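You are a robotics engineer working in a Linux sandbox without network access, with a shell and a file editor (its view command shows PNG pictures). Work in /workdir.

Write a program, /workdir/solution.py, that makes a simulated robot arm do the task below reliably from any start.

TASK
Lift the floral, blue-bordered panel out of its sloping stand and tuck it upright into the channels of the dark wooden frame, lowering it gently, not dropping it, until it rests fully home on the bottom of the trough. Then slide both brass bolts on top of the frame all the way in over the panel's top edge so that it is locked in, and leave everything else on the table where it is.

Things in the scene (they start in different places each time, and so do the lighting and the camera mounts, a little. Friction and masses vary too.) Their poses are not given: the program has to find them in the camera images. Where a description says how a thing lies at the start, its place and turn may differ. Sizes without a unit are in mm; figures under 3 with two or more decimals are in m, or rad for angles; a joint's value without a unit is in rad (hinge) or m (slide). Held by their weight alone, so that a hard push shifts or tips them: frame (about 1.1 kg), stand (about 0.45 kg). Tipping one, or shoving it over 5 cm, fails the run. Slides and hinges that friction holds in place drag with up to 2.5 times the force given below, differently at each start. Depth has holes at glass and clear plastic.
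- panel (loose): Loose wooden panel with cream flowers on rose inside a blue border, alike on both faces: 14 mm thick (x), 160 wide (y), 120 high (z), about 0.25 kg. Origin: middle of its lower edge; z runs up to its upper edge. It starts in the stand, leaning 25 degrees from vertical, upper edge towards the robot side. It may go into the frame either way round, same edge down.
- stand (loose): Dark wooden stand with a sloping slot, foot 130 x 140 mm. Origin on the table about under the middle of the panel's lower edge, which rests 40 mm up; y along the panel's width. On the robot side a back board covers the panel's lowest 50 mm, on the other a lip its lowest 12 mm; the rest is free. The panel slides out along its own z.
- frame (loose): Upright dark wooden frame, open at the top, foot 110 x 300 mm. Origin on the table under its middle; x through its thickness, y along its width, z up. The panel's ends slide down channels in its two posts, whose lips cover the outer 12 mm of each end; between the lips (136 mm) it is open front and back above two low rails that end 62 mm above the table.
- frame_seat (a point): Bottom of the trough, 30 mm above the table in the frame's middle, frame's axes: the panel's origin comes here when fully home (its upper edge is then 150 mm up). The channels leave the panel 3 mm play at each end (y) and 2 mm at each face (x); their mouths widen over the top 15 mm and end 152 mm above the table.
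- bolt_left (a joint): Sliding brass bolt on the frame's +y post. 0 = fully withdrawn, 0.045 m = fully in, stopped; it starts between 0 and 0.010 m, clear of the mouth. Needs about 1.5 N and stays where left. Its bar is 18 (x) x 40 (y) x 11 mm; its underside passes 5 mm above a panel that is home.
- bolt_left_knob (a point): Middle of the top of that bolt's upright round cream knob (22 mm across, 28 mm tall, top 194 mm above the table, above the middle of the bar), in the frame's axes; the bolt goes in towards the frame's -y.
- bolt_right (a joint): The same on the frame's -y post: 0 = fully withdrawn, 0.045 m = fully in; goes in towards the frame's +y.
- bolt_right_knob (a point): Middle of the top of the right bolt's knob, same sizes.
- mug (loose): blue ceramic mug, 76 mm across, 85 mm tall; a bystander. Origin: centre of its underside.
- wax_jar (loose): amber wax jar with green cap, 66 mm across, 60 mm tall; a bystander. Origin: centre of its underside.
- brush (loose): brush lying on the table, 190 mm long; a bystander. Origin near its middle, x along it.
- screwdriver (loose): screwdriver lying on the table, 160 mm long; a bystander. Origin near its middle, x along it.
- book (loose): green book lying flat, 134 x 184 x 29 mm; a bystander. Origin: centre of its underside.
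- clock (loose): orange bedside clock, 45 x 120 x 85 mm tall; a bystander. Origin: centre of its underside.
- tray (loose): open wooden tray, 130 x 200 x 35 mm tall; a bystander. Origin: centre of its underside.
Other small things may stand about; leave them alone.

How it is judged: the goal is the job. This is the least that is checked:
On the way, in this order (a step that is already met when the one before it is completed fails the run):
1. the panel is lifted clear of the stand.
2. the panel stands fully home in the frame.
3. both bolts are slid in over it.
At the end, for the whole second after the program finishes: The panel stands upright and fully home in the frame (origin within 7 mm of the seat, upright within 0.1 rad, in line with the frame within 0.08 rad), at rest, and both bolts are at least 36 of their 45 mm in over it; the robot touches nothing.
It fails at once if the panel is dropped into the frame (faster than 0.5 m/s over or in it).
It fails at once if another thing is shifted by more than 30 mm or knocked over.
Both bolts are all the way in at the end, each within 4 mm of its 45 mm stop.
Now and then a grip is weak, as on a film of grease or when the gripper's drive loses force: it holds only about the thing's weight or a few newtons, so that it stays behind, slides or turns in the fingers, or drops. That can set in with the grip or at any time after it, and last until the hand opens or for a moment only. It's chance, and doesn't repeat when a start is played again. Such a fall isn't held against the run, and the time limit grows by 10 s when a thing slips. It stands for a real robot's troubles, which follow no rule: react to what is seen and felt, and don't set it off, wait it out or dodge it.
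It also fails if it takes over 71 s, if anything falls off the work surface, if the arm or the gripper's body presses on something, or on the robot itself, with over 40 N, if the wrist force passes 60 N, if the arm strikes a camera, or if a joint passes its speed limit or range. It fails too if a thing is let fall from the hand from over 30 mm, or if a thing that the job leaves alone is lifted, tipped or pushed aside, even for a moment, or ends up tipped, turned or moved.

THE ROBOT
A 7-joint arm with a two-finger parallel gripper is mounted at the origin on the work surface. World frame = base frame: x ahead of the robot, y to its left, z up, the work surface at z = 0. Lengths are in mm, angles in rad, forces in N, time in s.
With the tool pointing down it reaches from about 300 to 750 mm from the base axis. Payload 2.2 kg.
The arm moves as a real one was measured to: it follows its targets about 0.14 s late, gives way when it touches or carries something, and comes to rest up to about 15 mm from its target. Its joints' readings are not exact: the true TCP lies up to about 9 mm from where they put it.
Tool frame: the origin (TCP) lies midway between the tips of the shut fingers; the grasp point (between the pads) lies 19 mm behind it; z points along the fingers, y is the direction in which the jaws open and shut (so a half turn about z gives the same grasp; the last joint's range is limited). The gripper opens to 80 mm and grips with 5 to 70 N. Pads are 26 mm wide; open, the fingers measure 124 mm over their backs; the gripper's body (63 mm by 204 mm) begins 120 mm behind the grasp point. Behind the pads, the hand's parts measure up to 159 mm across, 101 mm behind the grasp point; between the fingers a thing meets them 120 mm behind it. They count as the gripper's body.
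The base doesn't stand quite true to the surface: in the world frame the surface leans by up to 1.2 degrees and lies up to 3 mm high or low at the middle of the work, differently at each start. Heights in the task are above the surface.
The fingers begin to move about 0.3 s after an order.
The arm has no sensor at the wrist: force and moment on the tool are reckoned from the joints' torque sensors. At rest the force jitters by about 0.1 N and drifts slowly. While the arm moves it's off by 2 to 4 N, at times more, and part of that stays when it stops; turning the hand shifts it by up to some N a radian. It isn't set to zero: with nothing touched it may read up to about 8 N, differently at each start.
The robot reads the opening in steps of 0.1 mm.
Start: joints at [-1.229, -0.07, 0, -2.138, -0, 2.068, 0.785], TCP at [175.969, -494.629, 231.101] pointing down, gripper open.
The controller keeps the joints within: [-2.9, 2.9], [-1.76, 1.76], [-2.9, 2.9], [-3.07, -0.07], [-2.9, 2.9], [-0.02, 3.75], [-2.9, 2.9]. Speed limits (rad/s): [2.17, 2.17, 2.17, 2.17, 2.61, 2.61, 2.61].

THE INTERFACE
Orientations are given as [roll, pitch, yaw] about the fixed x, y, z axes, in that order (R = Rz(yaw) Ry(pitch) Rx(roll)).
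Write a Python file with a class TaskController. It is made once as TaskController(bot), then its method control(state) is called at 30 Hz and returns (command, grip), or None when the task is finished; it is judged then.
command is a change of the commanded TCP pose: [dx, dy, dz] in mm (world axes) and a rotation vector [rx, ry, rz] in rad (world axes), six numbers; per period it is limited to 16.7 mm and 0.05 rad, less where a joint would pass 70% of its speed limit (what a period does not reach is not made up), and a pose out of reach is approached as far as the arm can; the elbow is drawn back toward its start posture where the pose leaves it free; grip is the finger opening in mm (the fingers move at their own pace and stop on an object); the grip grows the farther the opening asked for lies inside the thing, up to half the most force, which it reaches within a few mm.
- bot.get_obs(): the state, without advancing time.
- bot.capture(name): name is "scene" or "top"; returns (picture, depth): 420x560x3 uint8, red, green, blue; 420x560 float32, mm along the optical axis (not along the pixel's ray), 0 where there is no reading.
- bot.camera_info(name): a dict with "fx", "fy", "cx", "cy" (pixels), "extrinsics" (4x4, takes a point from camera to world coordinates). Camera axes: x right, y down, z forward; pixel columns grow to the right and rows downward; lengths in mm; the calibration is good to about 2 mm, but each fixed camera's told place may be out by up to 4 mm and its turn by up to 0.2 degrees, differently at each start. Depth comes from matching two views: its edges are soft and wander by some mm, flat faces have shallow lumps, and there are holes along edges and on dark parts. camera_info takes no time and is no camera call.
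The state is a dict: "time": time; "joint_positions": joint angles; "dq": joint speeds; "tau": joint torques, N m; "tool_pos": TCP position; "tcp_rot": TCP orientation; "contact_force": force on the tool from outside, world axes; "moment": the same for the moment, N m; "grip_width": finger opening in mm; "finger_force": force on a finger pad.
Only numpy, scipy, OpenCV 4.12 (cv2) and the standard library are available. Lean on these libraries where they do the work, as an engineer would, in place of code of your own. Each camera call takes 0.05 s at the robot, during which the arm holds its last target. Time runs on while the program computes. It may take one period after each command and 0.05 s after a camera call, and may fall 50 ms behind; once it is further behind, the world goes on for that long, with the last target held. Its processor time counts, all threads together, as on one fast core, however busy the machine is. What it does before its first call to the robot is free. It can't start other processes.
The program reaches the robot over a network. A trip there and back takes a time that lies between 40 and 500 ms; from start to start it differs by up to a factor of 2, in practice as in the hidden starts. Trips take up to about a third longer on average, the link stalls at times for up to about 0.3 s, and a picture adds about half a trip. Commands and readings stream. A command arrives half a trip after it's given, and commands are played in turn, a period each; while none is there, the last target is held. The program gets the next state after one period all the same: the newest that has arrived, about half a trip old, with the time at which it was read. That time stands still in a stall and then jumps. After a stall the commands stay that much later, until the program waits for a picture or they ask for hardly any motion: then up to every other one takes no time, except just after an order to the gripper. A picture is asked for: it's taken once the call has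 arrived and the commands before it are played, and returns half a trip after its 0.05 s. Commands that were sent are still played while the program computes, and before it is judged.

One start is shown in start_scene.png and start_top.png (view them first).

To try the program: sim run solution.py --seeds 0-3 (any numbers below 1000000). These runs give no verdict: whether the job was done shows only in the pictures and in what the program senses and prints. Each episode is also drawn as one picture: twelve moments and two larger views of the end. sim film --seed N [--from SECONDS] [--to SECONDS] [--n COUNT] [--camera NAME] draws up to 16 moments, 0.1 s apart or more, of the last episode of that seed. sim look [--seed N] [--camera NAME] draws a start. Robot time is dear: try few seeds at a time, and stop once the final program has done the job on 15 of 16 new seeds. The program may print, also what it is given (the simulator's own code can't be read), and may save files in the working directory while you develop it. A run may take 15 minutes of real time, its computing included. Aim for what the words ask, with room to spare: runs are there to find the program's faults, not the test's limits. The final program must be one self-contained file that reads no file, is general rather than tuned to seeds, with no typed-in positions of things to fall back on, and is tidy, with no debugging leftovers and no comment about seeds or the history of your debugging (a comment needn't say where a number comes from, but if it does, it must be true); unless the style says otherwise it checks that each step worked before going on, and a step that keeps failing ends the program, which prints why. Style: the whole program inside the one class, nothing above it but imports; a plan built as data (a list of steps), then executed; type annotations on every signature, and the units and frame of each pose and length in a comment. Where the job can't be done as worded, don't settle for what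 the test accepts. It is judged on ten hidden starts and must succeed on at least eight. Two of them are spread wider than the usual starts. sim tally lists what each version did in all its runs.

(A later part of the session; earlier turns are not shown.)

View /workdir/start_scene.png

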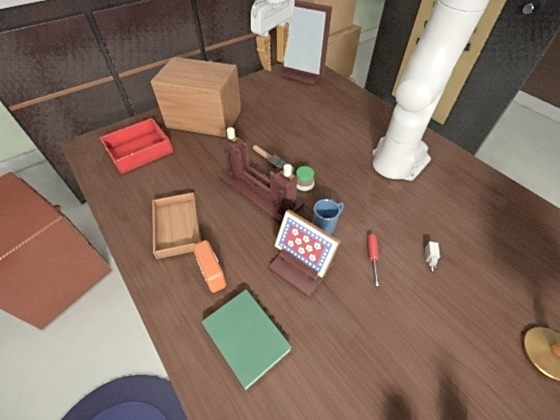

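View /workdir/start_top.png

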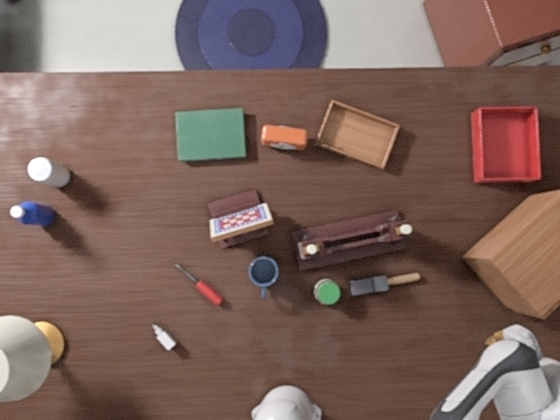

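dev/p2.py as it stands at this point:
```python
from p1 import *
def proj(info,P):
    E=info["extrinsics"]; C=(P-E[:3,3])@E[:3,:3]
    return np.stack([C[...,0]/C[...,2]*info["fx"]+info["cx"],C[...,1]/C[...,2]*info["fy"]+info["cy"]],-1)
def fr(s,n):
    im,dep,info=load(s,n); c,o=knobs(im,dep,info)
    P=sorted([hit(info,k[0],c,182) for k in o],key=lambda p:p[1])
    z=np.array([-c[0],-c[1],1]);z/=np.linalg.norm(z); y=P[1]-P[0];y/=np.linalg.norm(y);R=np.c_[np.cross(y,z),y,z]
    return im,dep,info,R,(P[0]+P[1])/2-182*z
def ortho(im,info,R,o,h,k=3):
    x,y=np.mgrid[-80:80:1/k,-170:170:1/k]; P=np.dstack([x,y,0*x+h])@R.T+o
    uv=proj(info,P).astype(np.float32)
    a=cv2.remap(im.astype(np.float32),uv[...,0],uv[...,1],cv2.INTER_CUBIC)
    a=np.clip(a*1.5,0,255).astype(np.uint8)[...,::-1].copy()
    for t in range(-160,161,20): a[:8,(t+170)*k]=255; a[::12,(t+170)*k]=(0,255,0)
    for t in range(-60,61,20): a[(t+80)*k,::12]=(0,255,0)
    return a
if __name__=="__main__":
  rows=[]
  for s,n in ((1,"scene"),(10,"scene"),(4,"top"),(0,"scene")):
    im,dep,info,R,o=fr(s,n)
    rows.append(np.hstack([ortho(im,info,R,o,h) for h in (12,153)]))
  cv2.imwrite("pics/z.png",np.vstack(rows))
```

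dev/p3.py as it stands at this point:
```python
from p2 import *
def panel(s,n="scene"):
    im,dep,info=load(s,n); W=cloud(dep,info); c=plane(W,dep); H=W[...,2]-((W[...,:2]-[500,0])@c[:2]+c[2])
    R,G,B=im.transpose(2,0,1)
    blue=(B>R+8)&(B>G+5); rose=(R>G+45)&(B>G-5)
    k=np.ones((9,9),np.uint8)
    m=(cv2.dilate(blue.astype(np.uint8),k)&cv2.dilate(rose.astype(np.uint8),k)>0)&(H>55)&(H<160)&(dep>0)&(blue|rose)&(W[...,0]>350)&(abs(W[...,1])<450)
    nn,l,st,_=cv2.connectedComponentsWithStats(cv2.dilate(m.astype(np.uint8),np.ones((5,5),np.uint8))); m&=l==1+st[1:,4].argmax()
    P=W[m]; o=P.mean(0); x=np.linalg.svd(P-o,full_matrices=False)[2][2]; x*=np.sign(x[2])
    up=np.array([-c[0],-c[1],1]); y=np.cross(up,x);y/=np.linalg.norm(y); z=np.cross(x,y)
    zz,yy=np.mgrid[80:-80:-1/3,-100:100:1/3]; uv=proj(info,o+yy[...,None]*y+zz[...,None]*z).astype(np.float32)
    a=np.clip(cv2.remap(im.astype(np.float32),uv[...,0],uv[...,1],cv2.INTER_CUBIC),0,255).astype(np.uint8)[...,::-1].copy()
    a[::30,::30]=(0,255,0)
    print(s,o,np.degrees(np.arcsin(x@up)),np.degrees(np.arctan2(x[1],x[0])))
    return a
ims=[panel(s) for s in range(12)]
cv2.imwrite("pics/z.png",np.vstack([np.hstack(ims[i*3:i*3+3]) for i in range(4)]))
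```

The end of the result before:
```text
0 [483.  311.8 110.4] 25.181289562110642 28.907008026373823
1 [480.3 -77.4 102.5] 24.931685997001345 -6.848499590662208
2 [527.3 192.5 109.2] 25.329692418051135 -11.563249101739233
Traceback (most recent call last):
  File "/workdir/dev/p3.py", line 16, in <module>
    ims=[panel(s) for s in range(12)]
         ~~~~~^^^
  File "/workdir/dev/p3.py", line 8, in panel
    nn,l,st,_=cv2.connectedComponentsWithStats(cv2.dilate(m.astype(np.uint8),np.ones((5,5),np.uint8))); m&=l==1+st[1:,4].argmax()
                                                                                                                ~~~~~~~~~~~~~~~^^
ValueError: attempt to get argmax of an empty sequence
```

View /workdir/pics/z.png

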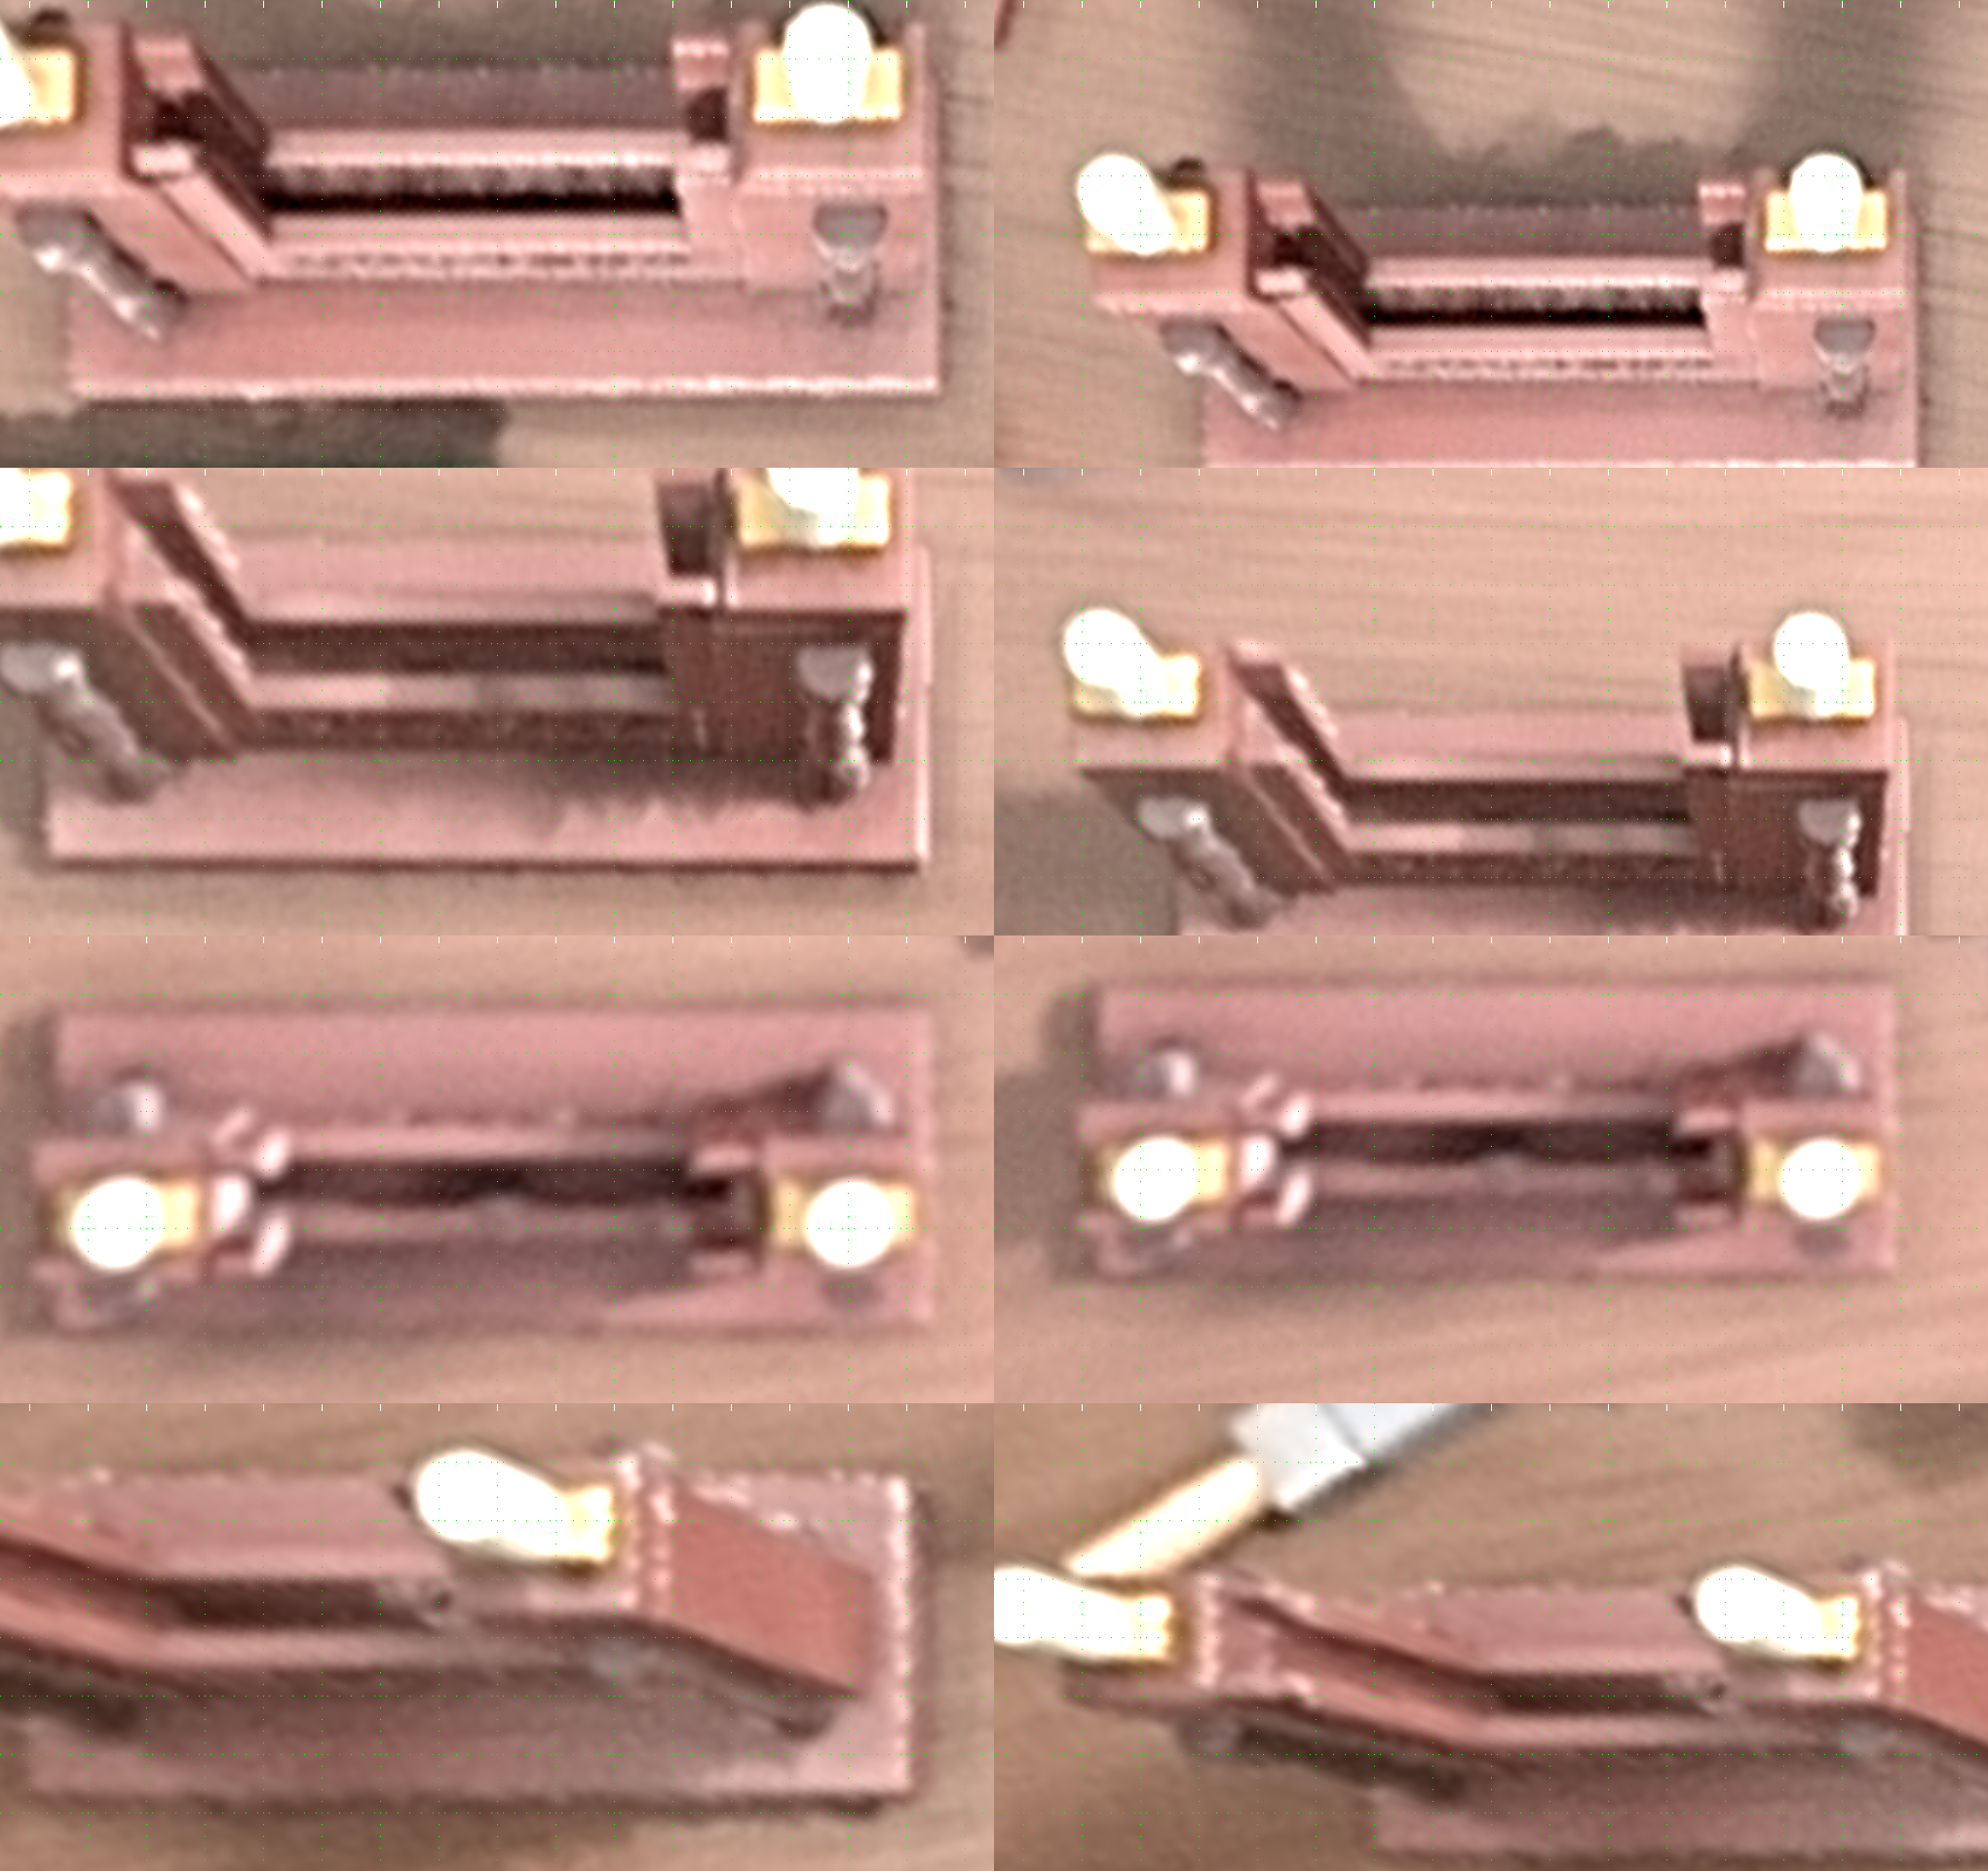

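```bash
cd /workdir; sed -i 's/for s in range(12)\]/for s in (0,1,2,5,7,10)]/; s/for i in range(4)/for i in range(2)/' dev/p3.py; python3 dev/p3.py
```

View /workdir/pics/z.png

```text
0 [483.  311.8 110.4] 25.181289562110642 28.907008026373823
1 [480.3 -77.4 102.5] 24.931685997001345 -6.848499590662208
2 [527.3 192.5 109.2] 25.329692418051135 -11.563249101739233
5 [551.7 285.2 102.4] 25.406164952984657 -6.367453954001333
7 [562.8 -15.9 113.4] 24.378886494530988 10.005918670905556
10 [ 506.  -162.8   99.2] 24.59881766044053 22.03245619313206
```

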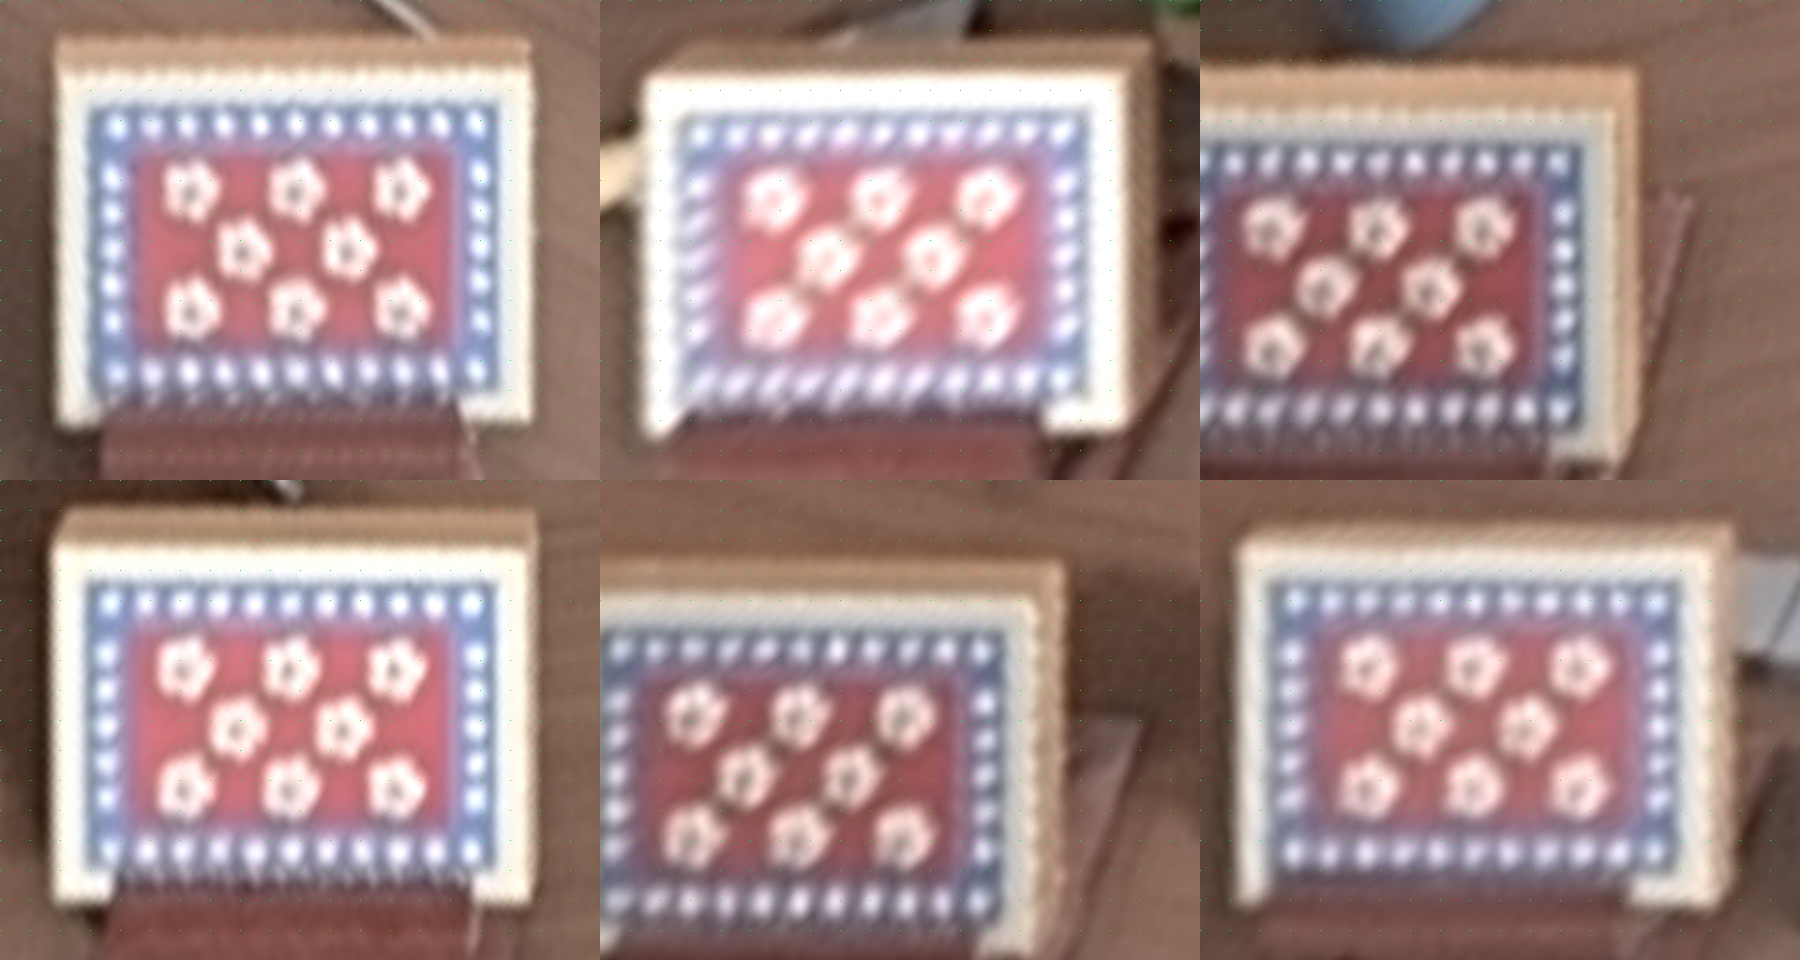

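```bash
cd /workdir; cat > dev/explore.py <<'E'
import numpy as np, pickle, cv2
from scipy.spatial.transform import Rotation as Ro
np.set_printoptions(precision=2,suppress=True,linewidth=160)
class TaskController:
    def __init__(s, bot):
        s.bot=bot; s.st=bot.get_obs(); s.p=s.st["tool_pos"].copy(); s.R=Ro.from_euler("xyz",s.st["tcp_rot"]); s.g=80; s.log=[]; s.shots=[]
        s.gen=s.run()
    def move(s,p,R,T):
        p0,R0=s.p.copy(),s.R; rv=(R*R0.inv()).as_rotvec(); n=int(T*30)
        for i in range(1,n+1):
            a=i/n; a=a**3*(10-15*a+6*a*a)
            yield from s.to(p0+a*(p-p0),Ro.from_rotvec(a*rv)*R0)
    def to(s,p,R):
        c=np.r_[p-s.p,(R*s.R.inv()).as_rotvec()]; s.p,s.R=p,R
        yield c
    def wait(s,T):
        for i in range(int(T*30)): yield np.zeros(6)
    def err(s,p,R): return p-s.st["tool_pos"],(R*Ro.from_euler("xyz",s.st["tcp_rot"]).inv()).as_rotvec()
    def go(s,p,R,T,n=2):
        yield from s.move(p,R,T); yield from s.wait(.6)
        for i in range(n):
            e,r=s.err(p,R); print("%.2f"%s.st["time"],e,np.degrees(r),s.st["contact_force"])
            yield from s.move(s.p+e,Ro.from_rotvec(r)*s.R,.3); yield from s.wait(.5)
        e,r=s.err(p,R); print("  fin",e,np.degrees(r),s.st["contact_force"],s.st["joint_positions"])
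    def shot(s,name):
        s.shots.append((name,dict(s.st),{n:(s.bot.capture(n),s.bot.camera_info(n)) for n in("top","scene")}))
    def run(s):
        yaw=np.radians(-6.85); Rp=(Ro.from_euler("z",yaw)*Ro.from_euler("y",-np.radians(25))).as_matrix()
        c=np.array([480.3,-77.4,102.5])+Rp@[-7,-4,-4]
        tool=Ro.from_matrix(np.array([[0,-1,0],[-1,0,0],[0,0,-1.]]))
        Rg=Ro.from_matrix(Rp)*tool; print(Rg.as_euler("xyz"))
        tip=c+Rp@[0,0,12]
        yield from s.move(s.p+[0,0,80],s.R,.7)
        yield from s.go(tip+Rp@[0,0,110],Rg,2.5); s.shot("pre80")
        s.g=0; yield from s.wait(1.5); s.shot("pre0")
        s.g=60; yield from s.wait(1.2); s.shot("pre60")
        yield from s.go(tip,Rg,1.2); s.shot("at")
        s.g=0; yield from s.wait(1.5); s.shot("grip"); print(s.st)
        yield from s.move(s.p+Rp@[0,0,70],s.R,1.2); yield from s.wait(.7); print(s.st); s.shot("lift")
        yield from s.move(s.p+[0,0,110],s.R,1.0)
        Rf=Ro.from_euler("z",np.radians(11.2))*tool
        yield from s.go(np.array([640.5,229.3,180+72+25]),Rf,2.0); s.shot("hover")
        yield from s.go(np.array([640.5,229.3,165+72]),Rf,1.0); s.shot("hover2")
        for d in ([1,0,0],[0,1,0],[0,0,1]):
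            for sg in (1,-1):
                yield from s.move(s.p+sg*5*np.array(d),s.R,1); yield from s.wait(.5)
        pickle.dump((s.log,s.shots),open("/workdir/data/ex.pkl","wb"))
    def control(s,st):
        s.st=st; c=next(s.gen,None)
        s.log.append((dict(st),s.p.copy(),s.R.as_rotvec(),s.g))
        return None if c is None else (c,s.g)
E
time sim run dev/explore.py --seeds 1; ls pics
```

```text
seed 1: ran (36.08 s, 0.05 s of it while the program computed)
  peaks (forces smoothed over 0.04 s; joint_speed as a share of its limit): {'wrist_N': 3.53, 'joint_speed': 0.58}
  printed:
    [-2.71  0.   -1.69]
    3.77 [0.22 2.26 0.23] [ 0.29 -0.72 -0.68] [-4.44 -0.55 -2.2 ]
    4.57 [-0.62 -1.06  0.24] [-0.29  0.16  0.05] [-5.6  -2.32 -2.  ]
      fin [-0.32 -0.76 -0.47] [-0.28  0.22  0.11] [-4.81 -1.7   0.88] [-0.58 -0.72  0.48 -2.89  0.65  2.6   1.84]
    10.76 [ 5.27 -0.03  1.47] [-0.32 -0.46  0.52] [-3.47 -2.64 -0.35]
    11.56 [ 1.31  1.18 -2.01] [ 0.4   0.08 -0.87] [-3.63 -3.05 -0.36]
      fin [-0.01  0.1   0.26] [ 0.04 -0.04 -0.09] [-4.2  -3.69  0.54] [-0.32 -0.19  0.26 -2.85  0.5   3.09  1.91]
    {'time': 14.175, 'joint_positions': array([-0.27, -0.19,  0.18, -2.85,  0.43,  3.09,  1.97]), 'dq': array([ 0.03,  0.  , -0.04,  0.  , -0.05, -0.  ,  0.03]), 'tau': array([  2.15, -17.19,  -0.01,  19.32,  -1.45,   3.64,   0.13]), 'tool_pos': array([472.12, -80.28, 107.17]), 'tcp_rot': array([-2.71,  0.  , -1.69]), 'contact_force': array([-6.18, -1.29,  1.72]), 'moment': array([ 0.05,  1.41, -0.3 ]), 'finger_force': 27.257210612297058, 'grip_width': 12.725999999999999}
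    {'time': 16.3667, 'joint_positions': array([-0.28, -0.44,  0.17, -2.89,  0.32,  2.87,  2.07]), 'dq': array([ 0.  ,  0.  ,  0.  , -0.  , -0.01,  0.  ,  0.01]), 'tau': array([  0.7 , -15.12,   0.1 ,  22.86,  -1.24,   3.55,  -0.03]), 'tool_pos': array([450.8 , -70.33, 159.93]), 'tcp_rot': array([-2.71,  0.02, -1.68]), 'contact_force': array([-6.18, -3.15, -1.89]), 'moment': array([-0.03,  1.28, -0.42]), 'finger_force': 27.256110906600952, 'grip_width': 12.725999999999999}
    20.30 [1.08 3.   9.55] [ 0.18 -0.03 -0.21] [-1.28 -2.16 -4.24]
    21.10 [-0.62  1.28 -0.42] [0.49 0.19 0.48] [-0.28 -3.38 -3.72]
      fin [ 0.05 -0.02  0.99] [ 0.08 -0.15  0.43] [-0.52 -1.92 -1.77] [ 0.23  0.41  0.15 -1.38 -0.06  1.78  2.55]
    23.80 [-1.16  3.27  7.2 ] [ 0.89 -0.5   0.63] [ 0.17 -1.71 -2.14]
    24.61 [-2.8  -1.1   4.15] [ 0.01 -0.1  -0.  ] [-1.08 -1.14 -3.26]
      fin [-3.49 -1.26 -1.24] [-0.11  0.34 -0.  ] [-0.33 -0.73 -2.13] [ 0.3   0.42  0.05 -1.46 -0.02  1.89  2.52]
seed 1 drawn, picture: /workdir/pics/film_15_1.png
1 run
film_15_1.png
m_scene.png
m_top.png
z.png

real	0m23.792s
user	0m0.018s
sys	0m0.009s
```

View /workdir/pics/film_15_1.png

```bash
cd /workdir; cp data/ex.pkl data/ex1.pkl; cat > dev/plot.py <<'E'
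import numpy as np,cv2
def plot(t,series,fn,W=1800,H=260):
    rows=[]
    for name,Y in series:
        Y=np.asarray(Y,float).reshape(len(t),-1); a=np.full((H,W,3),255,np.uint8); lo,hi=Y.min(),Y.max()+1e-6
        X=(t-t[0])/(t[-1]-t[0])*(W-60)+50
        for k in range(int(t[0])+1,int(t[-1])+1):
            x=int((k-t[0])/(t[-1]-t[0])*(W-60)+50); cv2.line(a,(x,0),(x,H),(230,230,230)); cv2.putText(a,str(k),(x,H-2),0,.35,(0,0,0))
        st=10**np.floor(np.log10((hi-lo)/2)); st*= 5 if (hi-lo)/st>14 else 2 if (hi-lo)/st>8 else 1
        for v in np.arange(np.ceil(lo/st)*st,hi,st):
            y=int(H-12-(v-lo)/(hi-lo)*(H-24)); cv2.line(a,(50,y),(W,y),(220,220,220)); cv2.putText(a,"%g"%round(v,4),(2,y+3),0,.4,(0,0,0))
        for j in range(Y.shape[1]):
            cv2.polylines(a,[np.c_[X,H-12-(Y[:,j]-lo)/(hi-lo)*(H-24)].astype(np.int32)],False,[(0,0,220),(0,150,0),(220,0,0),(0,0,0),(200,0,200),(0,180,180),(180,180,0)][j],1,cv2.LINE_AA)
        cv2.putText(a,name,(60,14),0,.5,(0,0,0)); a[-1]=0; rows.append(a)
    cv2.imwrite(fn,np.vstack(rows))
E
cat > dev/e1.py <<'E'
from p2 import *; from plot import plot
from scipy.spatial.transform import Rotation as Ro
log,shots=pickle.load(open("data/ex1.pkl","rb"))
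t=np.array([l[0]["time"] for l in log]); g=lambda k:np.array([l[0][k] for l in log]); cp=np.array([l[1] for l in log])
cr=Ro.from_rotvec([l[2] for l in log]); sh=np.maximum(np.arange(len(t))-7,0)
plot(t,[("pos-cmd(lagged)",np.clip(g("tool_pos")-cp[sh],-20,20)),("rot err",np.clip(np.degrees((Ro.from_euler("xyz",g("tcp_rot"))*cr[sh].inv()).as_rotvec()),-3,3)),("F",g("contact_force")),("M",g("moment")),("grip",np.c_[g("grip_width"),g("finger_force")])],"pics/z.png")
k=t>25.6
plot(t[k],[("xyz"[j],np.c_[g("tool_pos")[k,j]-g("tool_pos")[k,j][0],cp[k,j]-cp[k,j][0]]) for j in range(3)],"pics/z3.png")
rows=[]
for n in ("scene","top"):
  r=[]
  for name,st,c in shots:
    (im,dep),info=c[n]; uv=proj(info,st["tool_pos"]); u,v=uv.round().astype(int)
    a=cv2.resize(np.pad(im,((60,60),(60,60),(0,0)))[v:v+120,u:u+120,::-1],None,fx=4,fy=4,interpolation=cv2.INTER_CUBIC)
    cv2.circle(a,(int((uv[0]-u+60.5)*4),int((uv[1]-v+60.5)*4)),2,(0,255,0),-1); cv2.putText(a,name,(5,20),0,.7,(0,255,0)); r.append(a)
  rows+= [np.hstack(r[:4]),np.hstack(r[4:8])]
cv2.imwrite("pics/z2.png",np.vstack(rows))
E
python3 dev/e1.py
```

View /workdir/pics/z.png

View /workdir/pics/z2.png

View /workdir/pics/z3.png

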